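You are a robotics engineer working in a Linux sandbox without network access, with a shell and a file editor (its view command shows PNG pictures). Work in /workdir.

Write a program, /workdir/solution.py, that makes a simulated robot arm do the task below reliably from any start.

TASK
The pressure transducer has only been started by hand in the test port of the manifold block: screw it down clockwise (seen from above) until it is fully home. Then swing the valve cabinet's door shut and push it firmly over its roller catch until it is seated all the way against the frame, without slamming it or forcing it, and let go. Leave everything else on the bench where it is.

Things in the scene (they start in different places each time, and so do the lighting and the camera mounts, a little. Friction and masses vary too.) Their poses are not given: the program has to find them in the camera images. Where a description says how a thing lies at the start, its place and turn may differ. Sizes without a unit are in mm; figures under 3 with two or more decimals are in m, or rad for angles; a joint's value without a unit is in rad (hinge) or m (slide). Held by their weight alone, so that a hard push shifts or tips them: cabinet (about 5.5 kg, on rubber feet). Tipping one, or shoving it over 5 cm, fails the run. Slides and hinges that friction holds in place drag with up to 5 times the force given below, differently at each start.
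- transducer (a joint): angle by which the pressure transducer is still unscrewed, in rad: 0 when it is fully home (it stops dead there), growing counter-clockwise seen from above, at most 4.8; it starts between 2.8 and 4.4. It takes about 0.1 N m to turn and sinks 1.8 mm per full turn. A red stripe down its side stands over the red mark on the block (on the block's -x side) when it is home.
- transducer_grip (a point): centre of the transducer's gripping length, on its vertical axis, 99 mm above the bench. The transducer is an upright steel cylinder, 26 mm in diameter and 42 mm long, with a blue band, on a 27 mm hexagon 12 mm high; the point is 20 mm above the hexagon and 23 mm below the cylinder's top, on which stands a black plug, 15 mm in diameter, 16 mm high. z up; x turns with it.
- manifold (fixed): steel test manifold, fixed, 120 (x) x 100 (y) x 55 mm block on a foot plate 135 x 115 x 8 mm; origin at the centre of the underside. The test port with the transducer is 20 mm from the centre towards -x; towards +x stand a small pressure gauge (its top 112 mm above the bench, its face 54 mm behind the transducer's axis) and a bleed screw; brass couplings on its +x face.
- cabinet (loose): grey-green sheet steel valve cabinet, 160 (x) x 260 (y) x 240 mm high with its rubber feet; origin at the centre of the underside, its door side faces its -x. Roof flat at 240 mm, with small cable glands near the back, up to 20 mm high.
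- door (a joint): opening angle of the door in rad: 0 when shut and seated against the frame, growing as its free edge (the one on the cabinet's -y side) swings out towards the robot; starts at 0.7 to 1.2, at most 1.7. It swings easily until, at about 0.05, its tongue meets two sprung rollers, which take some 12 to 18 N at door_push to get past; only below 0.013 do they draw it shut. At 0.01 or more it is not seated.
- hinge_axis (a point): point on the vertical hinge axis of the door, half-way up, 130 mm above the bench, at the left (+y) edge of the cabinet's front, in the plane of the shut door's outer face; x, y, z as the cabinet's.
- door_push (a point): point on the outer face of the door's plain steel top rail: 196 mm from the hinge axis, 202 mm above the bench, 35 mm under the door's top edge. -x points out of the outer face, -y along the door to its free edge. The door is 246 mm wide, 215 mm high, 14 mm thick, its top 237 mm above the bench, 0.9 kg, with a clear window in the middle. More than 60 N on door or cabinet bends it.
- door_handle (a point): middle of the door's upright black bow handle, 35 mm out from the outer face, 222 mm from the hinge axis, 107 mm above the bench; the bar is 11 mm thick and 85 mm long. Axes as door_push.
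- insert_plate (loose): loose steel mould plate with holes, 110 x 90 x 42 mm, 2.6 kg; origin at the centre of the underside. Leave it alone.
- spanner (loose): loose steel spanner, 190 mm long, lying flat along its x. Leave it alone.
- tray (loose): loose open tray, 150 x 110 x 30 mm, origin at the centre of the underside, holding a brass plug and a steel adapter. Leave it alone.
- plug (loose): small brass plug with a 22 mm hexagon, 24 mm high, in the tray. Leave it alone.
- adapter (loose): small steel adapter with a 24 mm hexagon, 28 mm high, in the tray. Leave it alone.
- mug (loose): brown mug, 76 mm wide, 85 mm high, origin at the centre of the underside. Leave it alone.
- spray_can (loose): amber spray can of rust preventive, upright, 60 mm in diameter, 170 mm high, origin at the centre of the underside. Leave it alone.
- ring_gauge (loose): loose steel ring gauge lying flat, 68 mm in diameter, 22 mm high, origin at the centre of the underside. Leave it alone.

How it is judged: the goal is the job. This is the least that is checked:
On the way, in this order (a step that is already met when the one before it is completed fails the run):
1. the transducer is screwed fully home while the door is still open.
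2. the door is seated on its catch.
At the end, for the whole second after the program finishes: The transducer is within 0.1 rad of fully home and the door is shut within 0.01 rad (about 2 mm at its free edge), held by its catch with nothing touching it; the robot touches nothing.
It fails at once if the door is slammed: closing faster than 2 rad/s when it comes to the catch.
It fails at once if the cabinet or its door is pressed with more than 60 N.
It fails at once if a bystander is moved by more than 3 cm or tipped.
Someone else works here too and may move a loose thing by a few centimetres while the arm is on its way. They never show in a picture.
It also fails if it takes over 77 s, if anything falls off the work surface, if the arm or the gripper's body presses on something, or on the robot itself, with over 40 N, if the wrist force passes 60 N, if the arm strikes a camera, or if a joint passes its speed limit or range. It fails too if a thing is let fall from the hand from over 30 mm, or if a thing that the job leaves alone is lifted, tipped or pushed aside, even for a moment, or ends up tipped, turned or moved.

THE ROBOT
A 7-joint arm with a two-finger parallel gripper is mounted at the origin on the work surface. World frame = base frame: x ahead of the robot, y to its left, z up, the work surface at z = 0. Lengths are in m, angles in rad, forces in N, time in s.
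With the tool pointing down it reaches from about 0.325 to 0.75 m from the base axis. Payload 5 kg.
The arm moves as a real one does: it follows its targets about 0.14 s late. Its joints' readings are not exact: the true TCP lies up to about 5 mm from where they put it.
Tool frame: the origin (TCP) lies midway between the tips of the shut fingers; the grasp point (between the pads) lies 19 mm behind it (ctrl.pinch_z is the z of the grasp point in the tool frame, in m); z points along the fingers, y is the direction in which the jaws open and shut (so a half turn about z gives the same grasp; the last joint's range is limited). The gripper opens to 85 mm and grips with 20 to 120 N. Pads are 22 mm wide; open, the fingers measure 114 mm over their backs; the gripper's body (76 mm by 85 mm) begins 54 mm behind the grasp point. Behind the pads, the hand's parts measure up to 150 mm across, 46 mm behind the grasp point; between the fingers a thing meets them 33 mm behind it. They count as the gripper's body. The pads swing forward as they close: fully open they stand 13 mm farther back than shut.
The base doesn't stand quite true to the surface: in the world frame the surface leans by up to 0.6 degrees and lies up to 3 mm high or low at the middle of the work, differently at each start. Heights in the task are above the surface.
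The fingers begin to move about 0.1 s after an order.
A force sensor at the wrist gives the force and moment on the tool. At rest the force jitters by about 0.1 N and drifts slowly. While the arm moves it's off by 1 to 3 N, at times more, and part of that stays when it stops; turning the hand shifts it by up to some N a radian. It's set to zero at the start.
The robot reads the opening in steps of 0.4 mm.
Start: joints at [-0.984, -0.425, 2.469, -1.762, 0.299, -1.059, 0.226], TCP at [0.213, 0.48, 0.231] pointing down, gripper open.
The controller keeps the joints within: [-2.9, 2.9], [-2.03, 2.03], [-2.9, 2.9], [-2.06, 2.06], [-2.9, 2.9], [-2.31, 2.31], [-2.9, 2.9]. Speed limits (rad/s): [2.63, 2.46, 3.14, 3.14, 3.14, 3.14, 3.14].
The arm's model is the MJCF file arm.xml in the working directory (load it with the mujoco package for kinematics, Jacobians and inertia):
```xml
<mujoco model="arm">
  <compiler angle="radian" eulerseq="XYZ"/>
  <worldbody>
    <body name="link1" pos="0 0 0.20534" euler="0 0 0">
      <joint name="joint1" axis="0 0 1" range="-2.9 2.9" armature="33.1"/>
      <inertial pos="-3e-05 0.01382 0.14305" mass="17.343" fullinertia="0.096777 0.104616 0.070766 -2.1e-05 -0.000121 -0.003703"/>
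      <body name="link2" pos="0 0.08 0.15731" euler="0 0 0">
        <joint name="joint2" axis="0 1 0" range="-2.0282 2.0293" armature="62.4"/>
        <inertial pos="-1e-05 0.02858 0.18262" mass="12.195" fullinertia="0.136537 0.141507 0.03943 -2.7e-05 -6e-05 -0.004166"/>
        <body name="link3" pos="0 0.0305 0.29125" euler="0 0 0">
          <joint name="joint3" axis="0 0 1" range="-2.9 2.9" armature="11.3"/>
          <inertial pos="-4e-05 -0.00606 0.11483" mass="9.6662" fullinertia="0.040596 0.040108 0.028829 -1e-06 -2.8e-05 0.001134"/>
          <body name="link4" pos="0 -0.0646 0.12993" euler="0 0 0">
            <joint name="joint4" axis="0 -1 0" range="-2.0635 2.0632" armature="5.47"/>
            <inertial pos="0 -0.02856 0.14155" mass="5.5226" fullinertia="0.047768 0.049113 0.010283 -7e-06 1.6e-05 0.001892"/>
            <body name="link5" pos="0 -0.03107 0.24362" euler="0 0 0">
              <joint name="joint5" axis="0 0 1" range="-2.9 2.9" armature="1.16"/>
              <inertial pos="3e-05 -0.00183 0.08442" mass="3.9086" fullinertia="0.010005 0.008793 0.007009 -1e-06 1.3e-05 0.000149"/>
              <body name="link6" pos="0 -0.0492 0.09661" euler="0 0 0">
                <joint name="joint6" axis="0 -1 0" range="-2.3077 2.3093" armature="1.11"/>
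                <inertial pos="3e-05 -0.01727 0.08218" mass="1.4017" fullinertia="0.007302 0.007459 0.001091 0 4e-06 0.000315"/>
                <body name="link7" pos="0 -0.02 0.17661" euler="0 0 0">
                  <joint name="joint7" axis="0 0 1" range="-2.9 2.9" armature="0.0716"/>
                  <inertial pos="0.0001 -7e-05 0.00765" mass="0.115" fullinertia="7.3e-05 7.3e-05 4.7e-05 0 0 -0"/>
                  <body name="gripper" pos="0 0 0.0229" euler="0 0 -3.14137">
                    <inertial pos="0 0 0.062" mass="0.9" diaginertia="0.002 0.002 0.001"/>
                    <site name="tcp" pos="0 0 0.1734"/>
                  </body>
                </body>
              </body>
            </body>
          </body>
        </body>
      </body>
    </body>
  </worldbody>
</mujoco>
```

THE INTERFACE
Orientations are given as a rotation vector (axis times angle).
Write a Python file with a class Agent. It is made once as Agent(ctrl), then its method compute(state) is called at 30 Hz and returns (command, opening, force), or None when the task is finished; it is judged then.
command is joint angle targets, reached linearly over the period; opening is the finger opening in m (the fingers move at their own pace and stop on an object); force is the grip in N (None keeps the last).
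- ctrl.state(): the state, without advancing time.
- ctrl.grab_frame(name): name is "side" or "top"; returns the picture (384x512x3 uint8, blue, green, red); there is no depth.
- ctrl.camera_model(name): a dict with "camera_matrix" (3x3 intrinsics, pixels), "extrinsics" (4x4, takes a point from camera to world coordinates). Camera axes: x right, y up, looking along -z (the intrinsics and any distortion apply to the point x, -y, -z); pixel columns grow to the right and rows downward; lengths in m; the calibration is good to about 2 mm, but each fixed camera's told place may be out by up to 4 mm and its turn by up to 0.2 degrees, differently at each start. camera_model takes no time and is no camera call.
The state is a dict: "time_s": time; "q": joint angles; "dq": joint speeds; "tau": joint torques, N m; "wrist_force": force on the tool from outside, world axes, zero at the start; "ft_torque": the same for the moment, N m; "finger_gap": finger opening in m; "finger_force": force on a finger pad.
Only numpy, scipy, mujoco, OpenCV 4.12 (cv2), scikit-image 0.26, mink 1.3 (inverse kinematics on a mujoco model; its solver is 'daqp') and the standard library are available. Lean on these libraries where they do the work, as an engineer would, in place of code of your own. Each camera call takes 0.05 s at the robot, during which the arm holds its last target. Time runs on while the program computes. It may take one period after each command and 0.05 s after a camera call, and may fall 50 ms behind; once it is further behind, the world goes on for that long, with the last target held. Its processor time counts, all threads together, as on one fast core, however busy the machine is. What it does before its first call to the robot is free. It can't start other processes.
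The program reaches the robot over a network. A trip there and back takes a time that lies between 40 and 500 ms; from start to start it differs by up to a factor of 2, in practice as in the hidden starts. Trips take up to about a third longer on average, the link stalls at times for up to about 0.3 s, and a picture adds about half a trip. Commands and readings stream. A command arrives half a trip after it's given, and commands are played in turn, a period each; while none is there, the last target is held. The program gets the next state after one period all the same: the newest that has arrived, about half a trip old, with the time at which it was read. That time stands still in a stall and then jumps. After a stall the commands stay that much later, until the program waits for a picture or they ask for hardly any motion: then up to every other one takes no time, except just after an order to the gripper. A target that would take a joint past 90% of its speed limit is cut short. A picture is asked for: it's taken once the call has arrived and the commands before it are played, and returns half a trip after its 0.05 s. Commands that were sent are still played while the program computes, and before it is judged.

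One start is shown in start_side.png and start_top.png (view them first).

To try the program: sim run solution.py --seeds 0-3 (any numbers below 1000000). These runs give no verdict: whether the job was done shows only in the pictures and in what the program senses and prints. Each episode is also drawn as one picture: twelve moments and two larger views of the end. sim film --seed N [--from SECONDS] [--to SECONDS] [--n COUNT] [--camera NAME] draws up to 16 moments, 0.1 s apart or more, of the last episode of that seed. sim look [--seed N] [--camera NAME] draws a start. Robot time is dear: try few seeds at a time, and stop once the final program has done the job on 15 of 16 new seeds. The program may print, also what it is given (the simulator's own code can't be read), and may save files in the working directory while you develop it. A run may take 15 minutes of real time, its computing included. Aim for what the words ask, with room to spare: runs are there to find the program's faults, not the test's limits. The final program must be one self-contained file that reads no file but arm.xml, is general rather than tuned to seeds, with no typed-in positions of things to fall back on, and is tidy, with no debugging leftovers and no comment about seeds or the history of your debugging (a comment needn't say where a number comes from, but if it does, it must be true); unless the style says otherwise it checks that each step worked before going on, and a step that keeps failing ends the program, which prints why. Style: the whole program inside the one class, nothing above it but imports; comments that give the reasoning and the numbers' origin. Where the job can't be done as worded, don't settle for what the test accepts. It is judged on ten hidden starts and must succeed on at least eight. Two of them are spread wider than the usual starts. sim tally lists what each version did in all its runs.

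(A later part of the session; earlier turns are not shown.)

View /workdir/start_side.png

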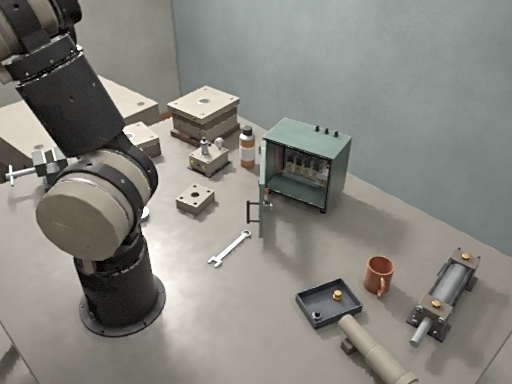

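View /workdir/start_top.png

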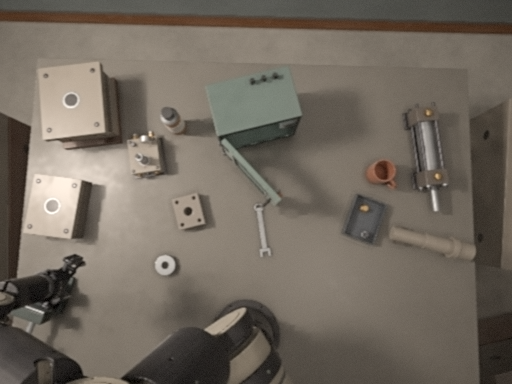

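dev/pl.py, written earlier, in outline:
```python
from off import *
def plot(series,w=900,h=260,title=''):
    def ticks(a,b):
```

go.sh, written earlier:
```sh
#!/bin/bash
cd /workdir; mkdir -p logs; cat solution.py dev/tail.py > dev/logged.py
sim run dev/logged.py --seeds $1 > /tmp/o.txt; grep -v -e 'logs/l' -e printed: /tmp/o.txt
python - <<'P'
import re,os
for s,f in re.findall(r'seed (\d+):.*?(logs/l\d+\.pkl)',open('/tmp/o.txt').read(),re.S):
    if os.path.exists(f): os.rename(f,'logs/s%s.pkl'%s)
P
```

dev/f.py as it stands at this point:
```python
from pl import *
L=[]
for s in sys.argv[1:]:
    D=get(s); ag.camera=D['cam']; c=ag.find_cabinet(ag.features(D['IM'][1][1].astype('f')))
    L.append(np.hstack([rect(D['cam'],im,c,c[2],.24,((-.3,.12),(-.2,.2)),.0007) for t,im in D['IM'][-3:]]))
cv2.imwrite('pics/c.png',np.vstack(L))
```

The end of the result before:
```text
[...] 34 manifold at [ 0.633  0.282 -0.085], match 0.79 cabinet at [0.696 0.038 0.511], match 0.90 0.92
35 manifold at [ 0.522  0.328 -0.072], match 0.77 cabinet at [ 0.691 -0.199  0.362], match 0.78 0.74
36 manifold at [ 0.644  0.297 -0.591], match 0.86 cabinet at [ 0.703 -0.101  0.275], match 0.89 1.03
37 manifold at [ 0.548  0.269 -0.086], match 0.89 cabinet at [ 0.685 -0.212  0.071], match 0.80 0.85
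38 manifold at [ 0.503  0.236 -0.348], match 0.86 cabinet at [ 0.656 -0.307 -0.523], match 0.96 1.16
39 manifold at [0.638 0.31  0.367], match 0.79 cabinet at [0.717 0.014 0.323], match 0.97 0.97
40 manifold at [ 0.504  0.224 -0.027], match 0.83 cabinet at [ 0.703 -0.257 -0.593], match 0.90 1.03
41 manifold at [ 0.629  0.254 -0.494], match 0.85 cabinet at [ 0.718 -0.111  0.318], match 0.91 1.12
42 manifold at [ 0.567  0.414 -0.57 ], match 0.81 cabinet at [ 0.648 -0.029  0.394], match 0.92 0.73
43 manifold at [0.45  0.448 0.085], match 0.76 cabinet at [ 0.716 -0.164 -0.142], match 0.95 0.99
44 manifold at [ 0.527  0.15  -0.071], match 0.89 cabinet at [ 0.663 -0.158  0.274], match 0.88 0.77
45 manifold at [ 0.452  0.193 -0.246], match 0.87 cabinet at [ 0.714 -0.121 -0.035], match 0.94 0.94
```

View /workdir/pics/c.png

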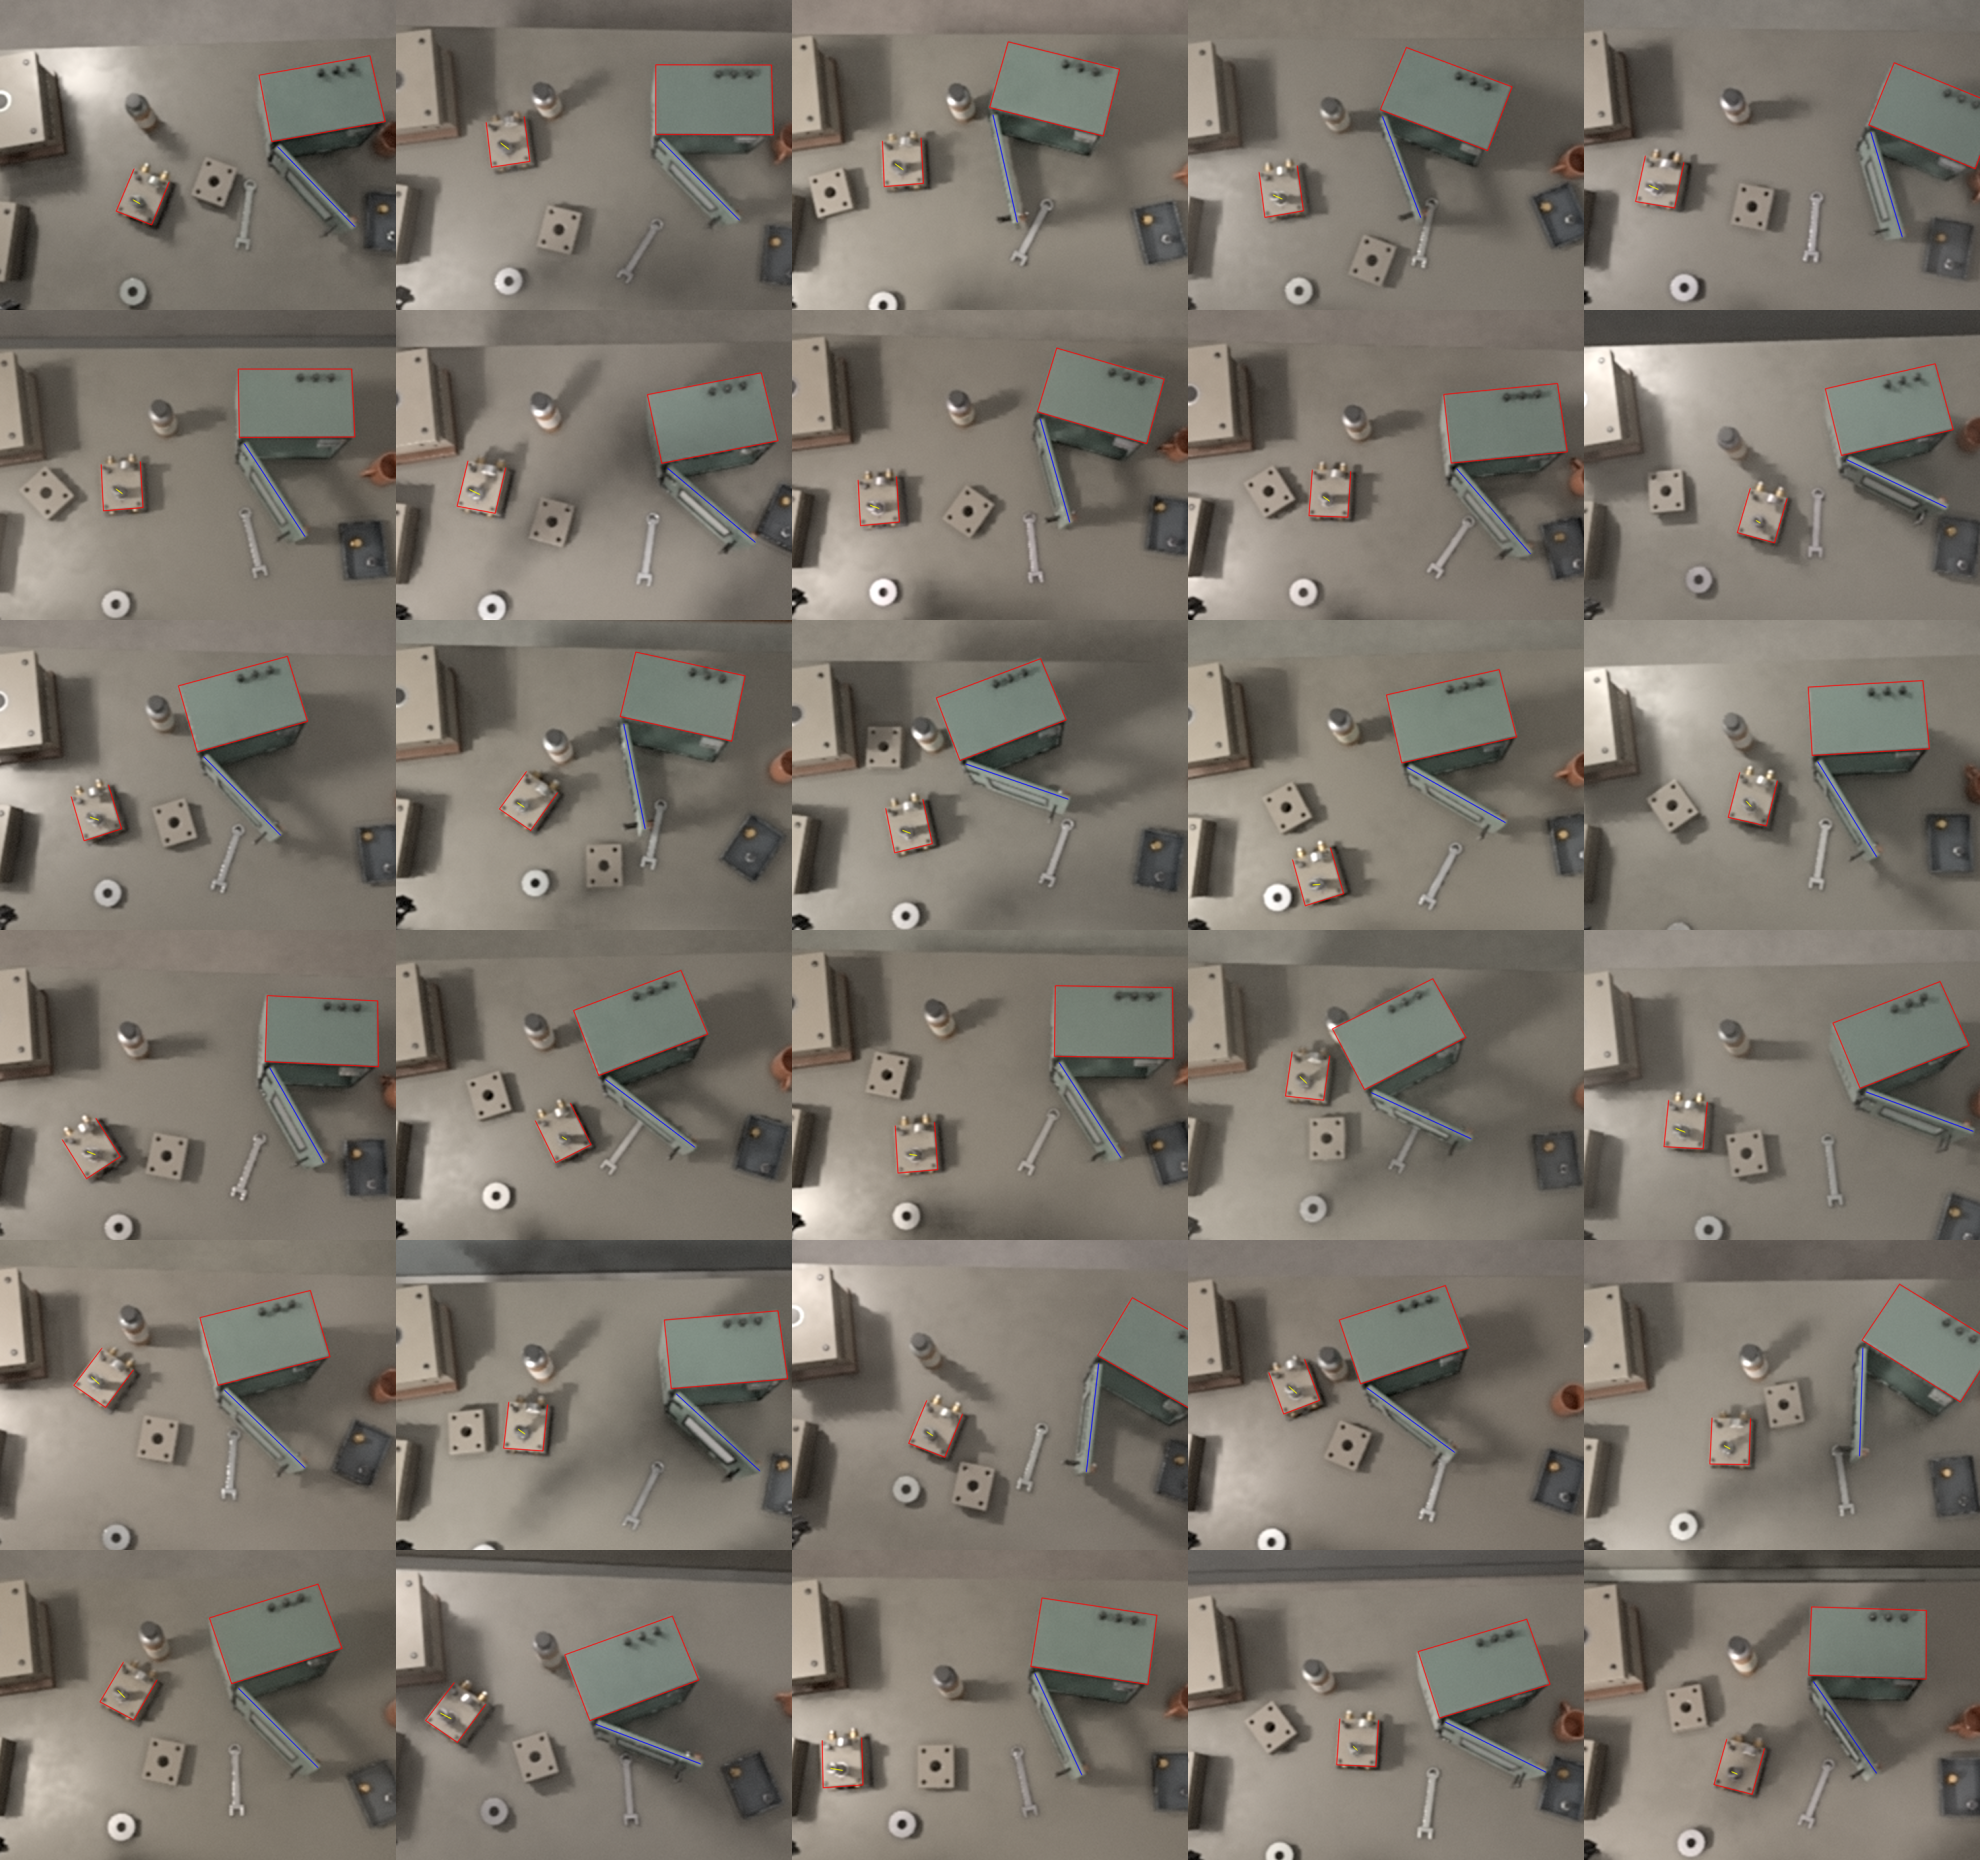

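```bash
cd /workdir; dev/go.sh 34,39,42,103; cat > dev/diff.py <<'E'
from pl import *
L=[]
for s in sys.argv[1:]:
    D=get(s); a,b=[cv2.cvtColor(D['IM'][i][1],cv2.COLOR_BGR2GRAY).astype('f') for i in(0,-1)]; b*=np.median(a/(b+1e-3))
    im=np.dstack([b,b,a]).clip(0,255).astype('uint8')[30:320,20:480].copy(); cv2.putText(im,s,(5,20),0,.7,(0,255,255),2); L.append(im)
    ag.camera=D['cam']; ag.report=lambda t:None
    c0,c1=[ag.find_cabinet(ag.features(D['IM'][i][1].astype('f'))) for i in(0,1)]; print(s,'cabinet shift start->door look',(c1-c0).round(3))
cv2.imwrite('pics/c.png',cv2.resize(np.vstack([np.hstack(L[i:i+2]) for i in range(0,len(L),2)]),None,fx=1.6,fy=1.6))
E
python dev/diff.py 34 39 42 103
```

View /workdir/pics/c.png

```text
seed 34: ran (55.37 s, 0.48 s of it while the program computed)
  peaks (forces smoothed over 0.04 s; joint_speed as a share of its limit): {'wrist_N': 24.25, 'joint_speed': 0.72}
      0.0 s: manifold at [ 0.634  0.282 -0.085], match 0.79
      9.4 s: transducer touched -3.7 mm off centre
     13.0 s: transducer touched -2.6 mm off centre
     17.2 s: transducer touched -0.0 mm off centre
     20.4 s: transducer touched +0.0 mm off centre
     31.3 s: transducer home after 4.22 rad, torque up from 0.09 to 1.60 N m
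     34.7 s: cabinet at [0.696 0.038 0.511], match 0.89
     34.7 s: door open by 0.93 rad
     49.7 s: over the rollers with 19 N, on the frame 9.9 mm further
     53.7 s: cabinet at [0.695 0.037 0.51 ], match 0.96
     53.7 s: seam wider by 0.2 mm at the free edge
     53.7 s: done
seed 39: ran (52.83 s, 0.43 s of it while the program computed)
  peaks (forces smoothed over 0.04 s; joint_speed as a share of its limit): {'wrist_N': 25.38, 'joint_speed': 0.72}
      0.0 s: manifold at [0.639 0.31  0.36 ], match 0.79
     10.0 s: transducer touched +2.0 mm off centre
     14.4 s: transducer touched -1.1 mm off centre
     18.5 s: transducer touched +0.1 mm off centre
     21.7 s: transducer touched +0.0 mm off centre
     29.1 s: transducer home after 3.18 rad, torque up from 0.08 to 1.80 N m
     32.5 s: cabinet at [0.717 0.014 0.324], match 0.97
     32.5 s: door open by 0.97 rad
     47.2 s: over the rollers with 20 N, on the frame 9.8 mm further
     51.1 s: cabinet at [0.715 0.014 0.323], match 0.94
     51.1 s: seam wider by 0.2 mm at the free edge
     51.1 s: done
seed 42: ran (51.15 s, 0.51 s of it while the program computed)
  peaks (forces smoothed over 0.04 s; joint_speed as a share of its limit): {'wrist_N': 23.79, 'joint_speed': 0.71}
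      0.0 s: manifold at [ 0.567  0.414 -0.57 ], match 0.81
     10.3 s: transducer touched +0.0 mm off centre
     14.2 s: transducer touched +0.9 mm off centre
     16.4 s: transducer touched +0.1 mm off centre
     19.7 s: transducer touched -0.0 mm off centre
     28.4 s: transducer home after 3.54 rad, torque up from -0.00 to 1.54 N m
     31.7 s: cabinet at [ 0.648 -0.029  0.393], match 0.92
     31.7 s: door open by 0.72 rad
     45.5 s: over the rollers with 19 N, on the frame 9.7 mm further
     49.5 s: cabinet at [ 0.646 -0.03   0.399], match 0.93
     49.5 s: seam wider by -0.2 mm at the free edge
     49.5 s: done
seed 103: ran (50.99 s, 0.44 s of it while the program computed)
  peaks (forces smoothed over 0.04 s; joint_speed as a share of its limit): {'wrist_N': 25.99, 'joint_speed': 0.72}
      0.0 s: manifold at [0.456 0.425 0.281], match 0.79
      8.9 s: transducer touched +6.0 mm off centre
     12.8 s: transducer touched -1.3 mm off centre
     16.3 s: transducer touched +0.5 mm off centre
     19.5 s: transducer touched -0.0 mm off centre
     27.2 s: transducer home after 3.32 rad, torque up from 0.04 to 1.36 N m
     30.1 s: cabinet at [ 0.708 -0.073  0.53 ], match 0.90
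     30.1 s: door open by 1.11 rad
     45.0 s: over the rollers with 20 N, on the frame 9.4 mm further
     49.3 s: cabinet at [ 0.707 -0.074  0.533], match 0.89
     49.3 s: seam wider by -0.1 mm at the free edge
     49.3 s: done
seed 34 drawn, picture: /workdir/pics/film_63_34.png
seed 39 drawn, picture: /workdir/pics/film_63_39.png
seed 42 drawn, picture: /workdir/pics/film_63_42.png
seed 103 drawn, picture: /workdir/pics/film_63_103.png
4 run
34 cabinet shift start->door look [ 0.     0.    -0.001]
39 cabinet shift start->door look [-0. -0. -0.]
42 cabinet shift start->door look [ 0.    -0.     0.002]
103 cabinet shift start->door look [ 0.    -0.    -0.001]
```

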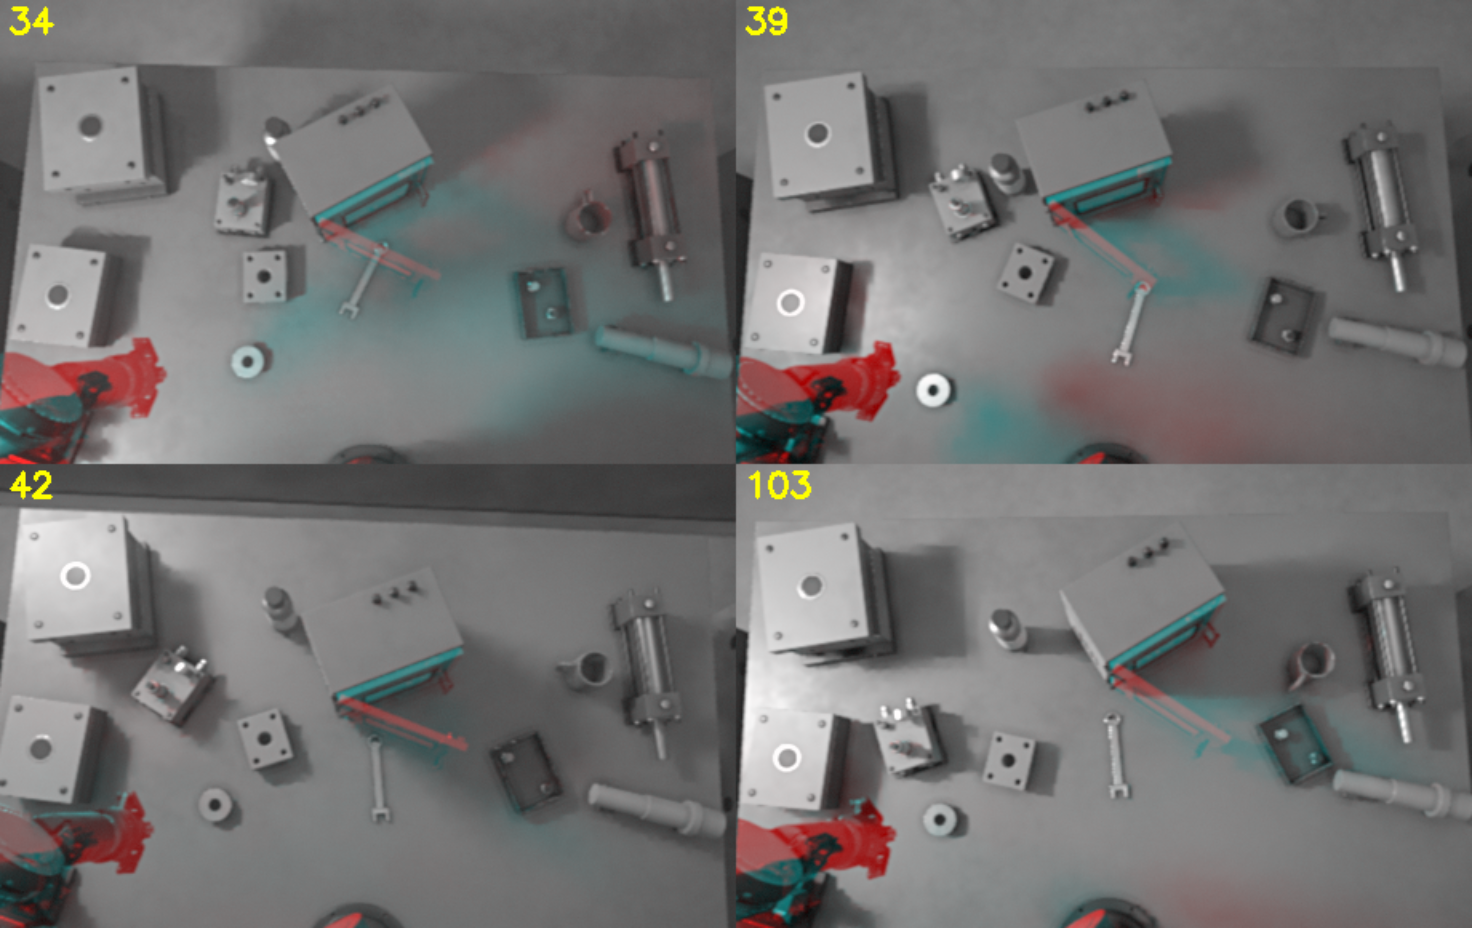

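```bash
cd /workdir; sed -n 1,400p solution.py; awk 'length>120' solution.py
```

```bash
cd /workdir; cat solution.py dev/tail.py > dev/fault.py; cat >> dev/fault.py <<'E'
    nm=0; nc=0
    def find_manifold(s, maps):
        s.nm+=1
        if s.nm==1: raise s.Failure('injected: not seen')
        return super().find_manifold(maps)
    def find_door(s, maps, cabinet):
        a=super().find_door(maps, cabinet); s.nc+=1
        if s.nc==1: cabinet += (0.025,-0.025,0.1)
        return a
E
sim run dev/fault.py --seeds 7
```

```text
import cv2
import mink
import mujoco
import numpy as np
from scipy.ndimage import map_coordinates
from scipy.optimize import minimize


class Agent:
    """Screws the transducer home, then pushes the cabinet's door onto its catch.

    The top camera's place, turn and calibration, the bench's height and the arm's own 5 mm can
    add up to about 17 mm, so everything finer is done by touch. The steps are generators that
    set the targets and yield once per control period. The wrist sensor's zero shifts as the
    hand turns, so forces are always taken against a recent reading.

    Poses of things are (x, y, yaw). Units are m, rad, N and s.
    """

    class Failure(Exception):
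        """A step did not work; the message says why."""

    DT = 1 / 30
    DEADLINE = 75.0  # of the 77 s allowed, leaving time for commands under way
    MAX_STEP = 0.8 * DT * np.array([2.63, 2.46, 3.14, 3.14, 3.14, 3.14, 3.14])  # 80 % of the speed limits
    DOWN = np.array([0.0, 0.0, -1.0])
    TRAVEL_Z = 0.29  # fingertips 30 mm over the tallest thing, the cabinet's cable glands
    ASIDE = 0.9  # a bearing at which the arm hides neither cabinet nor door
    ROLL_MAX = 2.8  # joint 7, 0.1 inside its range: one grasp can turn 5.6, the thread has 4.8

    DIAMETER = 0.026
    SINK = 0.0018 / (2 * np.pi)  # of the thread, per rad
    # 12 mm above transducer_grip: the fingertips stay 13 mm off the hexagon, and the plug
    # reaches only 27 mm behind the grasp point, where there is room for 33.
    GRIP_Z = 0.111

    HINGE = (-0.097, 0.125, 0.0)  # in the cabinet's frame, measured in rectified top pictures
    PUSH_RADIUS = 0.196
    PUSH_Z = 0.199  # of the TCP; the leaning fingertips' edge is 3 mm higher, at door_push
    LEAN = 0.3  # the hand leans away from the door, so that only its fingertips touch

    def __init__(self, ctrl):
        self.ctrl = ctrl
        model = mujoco.MjModel.from_xml_path("arm.xml")
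        model.jnt_range[3] = (-2.03, -0.25)  # the elbow never goes through its straight position
        self.planned, self.probed = mink.Configuration(model), mink.Configuration(model)
        # Position comes first: at the edge of the reach the tool's axis gives way, and the
        # damping that grows with its error keeps the solution steady there.
        self.reach = mink.FrameTask("tcp", "site", position_cost=1.0, orientation_cost=0.0)
        self.aim = mink.AxisAlignTask("tcp", "site", cost=0.05, lm_damping=50.0)
        # Joint 3 is held to remove the redundancy; joint 7 (the roll) is commanded directly.
        self.frozen = [mink.DofFreezingTask(model, [2, 6])]
        self.limits = [mink.ConfigurationLimit(model)]

        self.camera = ctrl.camera_model("top")
        self.state = ctrl.state()
        self.q = np.array(self.state["q"])
        self.sent = self.q.copy()
        self.pos, rotation = self.tool(self.q)
        self.axis = rotation[:, 2]
        self.opening, self.grip = 0.085, 20.0
        self.repeats = 0
        self.turned = 0.0
        self.job = self.run()

    def compute(self, state):
        self.repeats = self.repeats + 1 if state["time_s"] == self.state["time_s"] else 0
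        self.state = state
        if state["time_s"] > self.DEADLINE:
            self.report("giving up: out of time")
            return None
        try:
            next(self.job)
        except StopIteration:
            return None
        # Near full stretch a small move of the hand can ask for a large one of the elbow.
        change = self.q - self.sent
        self.sent = self.sent + change / max(1.0, np.abs(change / self.MAX_STEP).max())
        return self.sent, self.opening, self.grip

    def run(self):
        # With each step: the bearing to retreat to after a failure (for the transducer, further
        # left than the start, which may have hidden it), and the least time then needed to finish.
        for step, bearing, needed in ((self.screw_transducer, 1.4, 42.0), (self.shut_door, self.ASIDE, 14.0)):
            for tries_left in (2, 1, 0):
                try:
                    yield from step()
                    break
                except self.Failure as why:
                    self.report(f"{step.__name__} failed: {why}")
                    yield from self.stand_aside(bearing)
                    if not tries_left or self.state["time_s"] + needed > self.DEADLINE:
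                        self.report("giving up: " + ("no time to try again" if tries_left else "no tries left"))
                        return
        self.report("done")

    def report(self, text):
        print(f"{self.state['time_s']:5.1f} s: {text}")

    # ------------------------------------------------------------------ the transducer

    def screw_transducer(self):
        manifold = self.find_manifold(self.look())
        grasp = self.place(manifold, (-0.02, 0, self.GRIP_Z + self.ctrl.pinch_z))
        # The jaws come down along the block's y, where the gauge is not in their way.
        across = self.place((0, 0, manifold[2]), (0, 1, 0))
        self.opening, self.grip = 0.07, 20.0  # 22 mm to spare on each side
        yield from self.unfold(np.r_[grasp[:2], self.TRAVEL_Z], across)
        roll = self.roll_for(self.posture(grasp, self.DOWN), across, near=self.q[6])
        yield from self.move(grasp + (0, 0, 0.065), roll=roll, speed=0.15)  # 20 mm over the plug
        yield from self.move(grasp, speed=0.05, guard=15.0)
        try:
            # Wide jaws cannot pass the gauge, so the block's x is felt at a slant, on the side
            # away from it. Once roughly centred, narrow jaws turn freely, and two touches at
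            # right angles find the axis exactly. The last leaves joint 7 wound back for the turn.
            yield from self.centre(roll, 0.07)
            yield from self.centre(roll + np.pi / 4, 0.056, way=self.place((0, 0, manifold[2]), (1, 0, 0)))
            yield from self.centre(np.pi / 2 - self.ROLL_MAX, 0.04)
            yield from self.centre(-self.ROLL_MAX, 0.038)
            yield from self.turn_home()
        except self.Failure:
            yield from self.open_jaws(0.05)
            raise
        yield from self.open_jaws(0.05)

    def centre(self, roll, opening, way=None):
        """Closes the jaws slowly until a pad touches, then brings the cylinder midway between them.

        The hand moves along way to do so, or else along the jaws.
        """
        self.opening = opening
        yield from self.move(self.pos, roll=roll)
        zero = yield from self.tare()
        jaws = self.tool(self.state["q"])[1][:, 1]
        while True:
            self.opening = max(self.opening - self.creep(0.014), 0.0)
            yield
            push, gap = (self.wrench() - zero)[:3] @ jaws, self.state["finger_gap"]
            # With no side force both pads touched at once, which only the pads' own force shows.
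            if abs(push) > 2.0 or self.state["finger_force"] > 3.0:
                break
            if gap < self.DIAMETER / 2 or self.opening == 0.0:
                raise self.Failure("nothing between the fingers")
        # Gap and force are read together, so the link's delay does not enter into this.
        offset = np.sign(push) * max(gap - self.DIAMETER, 0.0) / 2
        self.report(f"transducer touched {1000 * offset:+.1f} mm off centre")
        self.opening = max(gap, self.DIAMETER) + 0.006
        way = jaws if way is None else way
        yield from self.move(self.pos + way * offset / (way @ jaws))
        if abs(offset) > 0.002:  # the jaws must not narrow again before the arm has moved over
            yield from self.settle()

    def turn_home(self):
        """Turns clockwise with joint 7 until the torque jumps at the dead stop."""
        zero = yield from self.tare()
        self.opening = 0.0
        # Built up gradually, to spare the thread a jolt. 80 N holds 1 N m at a friction of 0.5,
        # twice the most that the thread can drag.
        for share in self.ease(0.6):
            self.grip = 20.0 + 60.0 * share
            yield
        if not (yield from self.until(lambda: self.state["finger_force"] > 0.75 * self.grip)):
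            raise self.Failure("no grip on the transducer")
        if abs(self.state["finger_gap"] - self.DIAMETER) > 0.004:
            raise self.Failure("the fingers do not hold the transducer's cylinder")

        first, pos, before = self.q[6], self.pos, self.turned
        history = []
        while True:
            self.turned = before + self.state["q"][6] - first
            torque = (self.wrench() - zero)[5]
            # The drag over the last half radian, or the most it can be until that is known.
            recent = [t for at, t in history if self.turned - 0.6 < at < self.turned - 0.1]
            drag = np.median(recent) if self.turned - before > 0.7 and recent else 0.6
            if torque > drag + 0.3:
                yield from self.wait(0.5)
                if (self.wrench() - zero)[5] > drag + 0.3:  # a stop still holds; a rough spot has passed
                    break
            history.append((self.turned, torque))
            if self.q[6] > self.ROLL_MAX:
                raise self.Failure("no stop within the wrist's range, so the grip slipped")
            # Brisk while the stop cannot come (it is at least 2.8 away), then slow, because
            # the wrist turns on for about 0.3 s after the stop is met.
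            ordered = self.q[6] - first
            rate = min(0.2 + 4 * ordered, np.interp(before + ordered, (2.2, 2.7), (1.0, 0.28)))
            self.q[6] += self.creep(rate)
            self.command(pos + self.DOWN * self.SINK * ordered, self.DOWN)
            yield
        if self.turned < 2.6:
            raise self.Failure(f"jammed after {self.turned:.2f} rad, short of the least possible 2.8")
        self.report(f"transducer home after {self.turned:.2f} rad, "
                    f"torque up from {drag:.2f} to {(self.wrench() - zero)[5]:.2f} N m")

    # ------------------------------------------------------------------ the door

    def shut_door(self):
        yield from self.stand_aside(self.ASIDE)
        self.opening, self.grip = 0.0, 40.0
        maps = self.look()
        cabinet = self.find_cabinet(maps)
        angle = self.find_door(maps, cabinet)
        self.report(f"door open by {angle:.2f} rad")

        # The fingers come down 0.28 rad (55 mm) outside the door. The roll is chosen for the
        # middle of the swing, so that joint 7 has room for all of it.
        angle += 0.28
        pos, axis, along = self.push_pose(cabinet, angle / 2)
        roll = self.roll_for(self.posture(pos, axis), along, near=0.0)
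        for _ in range(3):  # someone may shift the cabinet while the arm is on its way
            pos, axis, along = self.push_pose(cabinet, angle)
            roll = self.roll_for(self.posture(pos, axis), along, near=roll)
            yield from self.move(np.r_[pos[:2], self.TRAVEL_Z], axis, roll)
            before, cabinet = cabinet, self.find_cabinet(self.look(), cabinet)
            if np.array_equal(cabinet, before):
                break
        else:
            raise self.Failure("the cabinet does not stay put")
        yield from self.move(pos, speed=0.07, guard=12.0)

        try:
            yield from self.swing(cabinet, angle, 0.25)
            cabinet = self.find_cabinet(self.look(), cabinet)
            # 0.16 rad is 21 mm short of the rollers, more than the camera and arm can be out.
            yield from self.move(self.push_pose(cabinet, 0.16)[0], speed=0.04, guard=12.0)
            yield from self.seat(cabinet)
        except self.Failure:
            yield from self.back_off()
            raise
        yield from self.back_off()

        yield from self.stand_aside(self.ASIDE)
        maps = self.look()
        cabinet = self.find_cabinet(maps)
        # Seated, the door leaves an even seam; on the rollers it measures 4 mm wider at the free edge.
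        taper = self.seam(maps, cabinet, 0.2) - self.seam(maps, cabinet, 0.06)
        self.report(f"seam wider by {1000 * taper:.1f} mm at the free edge")
        if self.find_door(maps, cabinet) > 0.1 or taper > 0.0015:
            raise self.Failure("the door is not seated")

    def push_pose(self, cabinet, angle):
        """TCP, tool axis and jaw direction that lay the fingertips' side against door_push."""
        inward, along = self.place((0, 0, cabinet[2] - angle), [(1, 0, 0), (0, 1, 0)])
        half_pad = 0.011 * np.cos(self.LEAN)
        pos = self.on_door(cabinet, angle, (-half_pad, -self.PUSH_RADIUS, self.PUSH_Z))
        return pos, self.DOWN * np.cos(self.LEAN) + inward * np.sin(self.LEAN), along

    def swing(self, cabinet, first, last):
        """Follows the door's arc at 0.47 rad/s at most, a quarter of what counts as a slam."""
        forces = []
        for share in self.ease(max(abs(first - last) / 0.3, 0.5)):
            pos, axis, along = self.push_pose(cabinet, first + (last - first) * share)
            self.command(pos, axis)
            self.q[6] = self.roll_for(self.q, along, near=self.q[6])
            yield
            # The door swings with a few N: much more than half a second ago is an obstacle.
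            forces = forces[-15:] + [self.wrench()[:3]]
            if np.linalg.norm(forces[-1] - forces[0]) > 15.0:
                raise self.Failure("the door is obstructed")

    def seat(self, cabinet):
        """Pushes the door over the rollers and onto the frame.

        The force rises on the rollers, drops away as they draw the door in, and rises again
        when the fingers catch up with the door on its frame.
        """
        zero = yield from self.tare()
        shut = self.push_pose(cabinet, 0.0)[0]
        inward = (shut - self.pos) / np.linalg.norm(shut - self.pos)
        peak, dip, met = 0.0, None, 0.0
        while True:
            push = -(self.wrench() - zero)[:3] @ inward
            depth = (self.tool(self.state["q"])[0] - shut) @ inward
            peak = max(peak, push)
            on_rollers = peak > 7.0  # they take 12 N or more; the sensor errs by up to 3
            if not on_rollers and push < 4.0:
                met = depth
            if dip is not None:
                dip = min(dip, push)
                if push > dip + 6.0:
                    self.report(f"over the rollers with {peak:.0f} N, "
                                f"on the frame {1000 * (depth - met):.1f} mm further")
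                    yield from self.wait(0.3)
                    return
            elif on_rollers and push < peak / 3 and depth > met + 0.003:
                dip = push
            # The rollers take about 20 N and lie 10 mm before the frame: well beyond either,
            # pushing on would only shift the cabinet, and the picture afterwards has to decide.
            if push > 29.0 or depth > met + 0.016 or depth > 0.03:
                self.report(f"push stopped at {push:.0f} N without feeling the catch draw the door in")
                return
            # In contact the force grows by some 8 N per mm, and the arm stops about 0.3 s late.
            speed = 0.002 if dip is not None else 0.003 if on_rollers or push > 4.0 else 0.008
            self.command(self.pos + inward * self.creep(speed), self.axis)
            yield

    def back_off(self):
        """Leaves the door level, so that the pads do not drag it upwards."""
        inward = self.axis * (1, 1, 0)
        yield from self.move(self.pos - 0.025 * inward / np.linalg.norm(inward), speed=0.03)

    # ------------------------------------------------------------------ motion and sensing

    def tool(self, q):
        """TCP position and tool rotation for the joint angles q."""
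        self.probed.update(np.asarray(q))
        pose = self.probed.get_transform_frame_to_world("tcp", "site")
        return pose.translation().copy(), pose.rotation().as_matrix()

    def solve(self, pos, axis, guess, iterations):
        """Joint angles near a guess for a TCP position and tool axis."""
        self.planned.update(np.asarray(guess))
        self.reach.set_target(mink.SE3.from_translation(np.asarray(pos)))
        self.aim.set_target(axis)
        for _ in range(iterations):
            step = mink.solve_ik(self.planned, [self.reach, self.aim], 1.0, "daqp", damping=1e-5,
                                 limits=self.limits, constraints=self.frozen)
            # Steps of at most 0.2 rad keep a distant solution on the same branch.
            self.planned.integrate_inplace(step * 0.2 / max(0.2, np.abs(step).max()), 1.0)
        return self.planned.q.copy()

    def posture(self, pos, axis):
        """The working posture: elbow up and joint 3 at -0.5, which reaches from 0.33 to 0.74 m."""
        return self.solve(pos, axis, (np.arctan2(pos[1], pos[0]), 0.5, -0.5, -1.5, 0.0, -1.2, 0.0), 120)

    def command(self, pos, axis):
        self.q = self.solve(pos, axis, self.q, 4)
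        self.pos, self.axis = np.array(pos), np.array(axis)

    def roll_for(self, q, jaws, near):
        """Joint 7 that, in posture q, lines the jaws up with a direction, within a quarter turn of near."""
        rotation = self.tool(q)[1]
        roll = q[6] + np.arctan2(-jaws @ rotation[:, 0], jaws @ rotation[:, 1])
        return near + (roll - near + np.pi / 2) % np.pi - np.pi / 2

    def ease(self, seconds):
        """The share of the way covered after each period; the top speed is 1.57 times the mean."""
        return (1 - np.cos(np.linspace(0, np.pi, int(seconds / self.DT) + 2)[1:])) / 2

    def creep(self, speed):
        """One period's advance in a felt move: none while a stalled link leaves the arm blind."""
        return speed * self.DT if self.repeats < 2 else 0.0

    def move(self, pos, axis=None, roll=None, speed=0.3, guard=None):
        """Moves at a mean speed, curving round the base; fails on a force change above guard."""
        def polar(p):
            return np.hypot(p[0], p[1]), np.arctan2(p[1], p[0]), p[2]

        first = np.r_[polar(self.pos), self.axis, self.q[6]]
        last = np.r_[polar(pos), self.axis if axis is None else axis, self.q[6] if roll is None else roll]
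        distance = np.linalg.norm(pos - self.pos)
        # 2 sqrt(distance) keeps to 1.2 m/s^2; a mean 1.5 rad/s keeps joint 7 to 75 % of its limit.
        seconds = max(distance / speed, 2 * np.sqrt(distance), abs(last[6] - first[6]) / 1.5, 0.3)
        zero = self.wrench()
        for share in self.ease(seconds):
            radius, bearing, z, *direction, self.q[6] = first + (last - first) * share
            self.command((radius * np.cos(bearing), radius * np.sin(bearing), z), direction)
            yield
            if guard and np.linalg.norm((self.wrench() - zero)[:3]) > guard:
                self.command(self.tool(self.state["q"])[0], self.axis)
                raise self.Failure("the hand met something on its way")

    def unfold(self, pos, jaws):
        """Changes to the working posture, arriving at pos with the tool pointing down.

        The start posture cannot bring the upright tool near the base. Moving straight in joint
        space, the hand arches upwards, clear of the bench.
        """
        first, last = self.q, self.posture(pos, self.DOWN)
        last[6] = self.roll_for(last, jaws, near=-1.0)  # towards where the screwing starts
        for share in self.ease(3.0):
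            self.q = first + (last - first) * share
            yield
        self.pos, self.axis = pos, self.DOWN

    def stand_aside(self, bearing):
        """Lifts the hand clear and swings it to the left, out of the top camera's way."""
        aside = np.array([0.45 * np.cos(bearing), 0.45 * np.sin(bearing), self.TRAVEL_Z])
        if np.linalg.norm(aside - self.pos) > 0.001:
            yield from self.move(np.r_[self.pos[:2], self.TRAVEL_Z], speed=0.2)
            yield from self.move(aside, self.DOWN)
            yield from self.settle()

    def open_jaws(self, opening):
        self.opening = opening
        if not (yield from self.until(lambda: self.state["finger_gap"] > opening - 0.004)):
            raise self.Failure("the fingers do not open")

    def wait(self, seconds):
        for _ in range(round(seconds / self.DT)):
            yield

    def until(self, condition, seconds=2.0):
        """Waits for a condition; returns whether it came in time."""
        for _ in self.wait(seconds):
            yield
            if condition():
                return True
        return False

    def settle(self):
```

```text
seed 7: ran (55.18 s, 0.52 s of it while the program computed)
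  peaks (forces smoothed over 0.04 s; joint_speed as a share of its limit): {'wrist_N': 23.7, 'joint_speed': 0.71}
  printed:
    logs/l214640430.pkl
      0.0 s: screw_transducer failed: injected: not seen
      2.5 s: manifold at [ 0.531  0.403 -0.075], match 0.85
     12.8 s: transducer touched -0.0 mm off centre
     16.6 s: transducer touched +2.0 mm off centre
     19.4 s: transducer touched +0.1 mm off centre
     22.5 s: transducer touched -0.0 mm off centre
     31.4 s: transducer home after 3.64 rad, torque up from 0.13 to 1.67 N m
     34.0 s: cabinet at [ 0.703 -0.217 -0.558], match 0.90
     34.0 s: door open by 0.83 rad
     36.0 s: cabinet at [ 0.703 -0.217 -0.554], match 0.89
     49.4 s: over the rollers with 19 N, on the frame 9.8 mm further
     53.5 s: cabinet at [ 0.705 -0.219 -0.564], match 0.88
     53.5 s: seam wider by 0.1 mm at the free edge
     53.5 s: done
seed 7 drawn, picture: /workdir/pics/film_64_7.png
1 run
```

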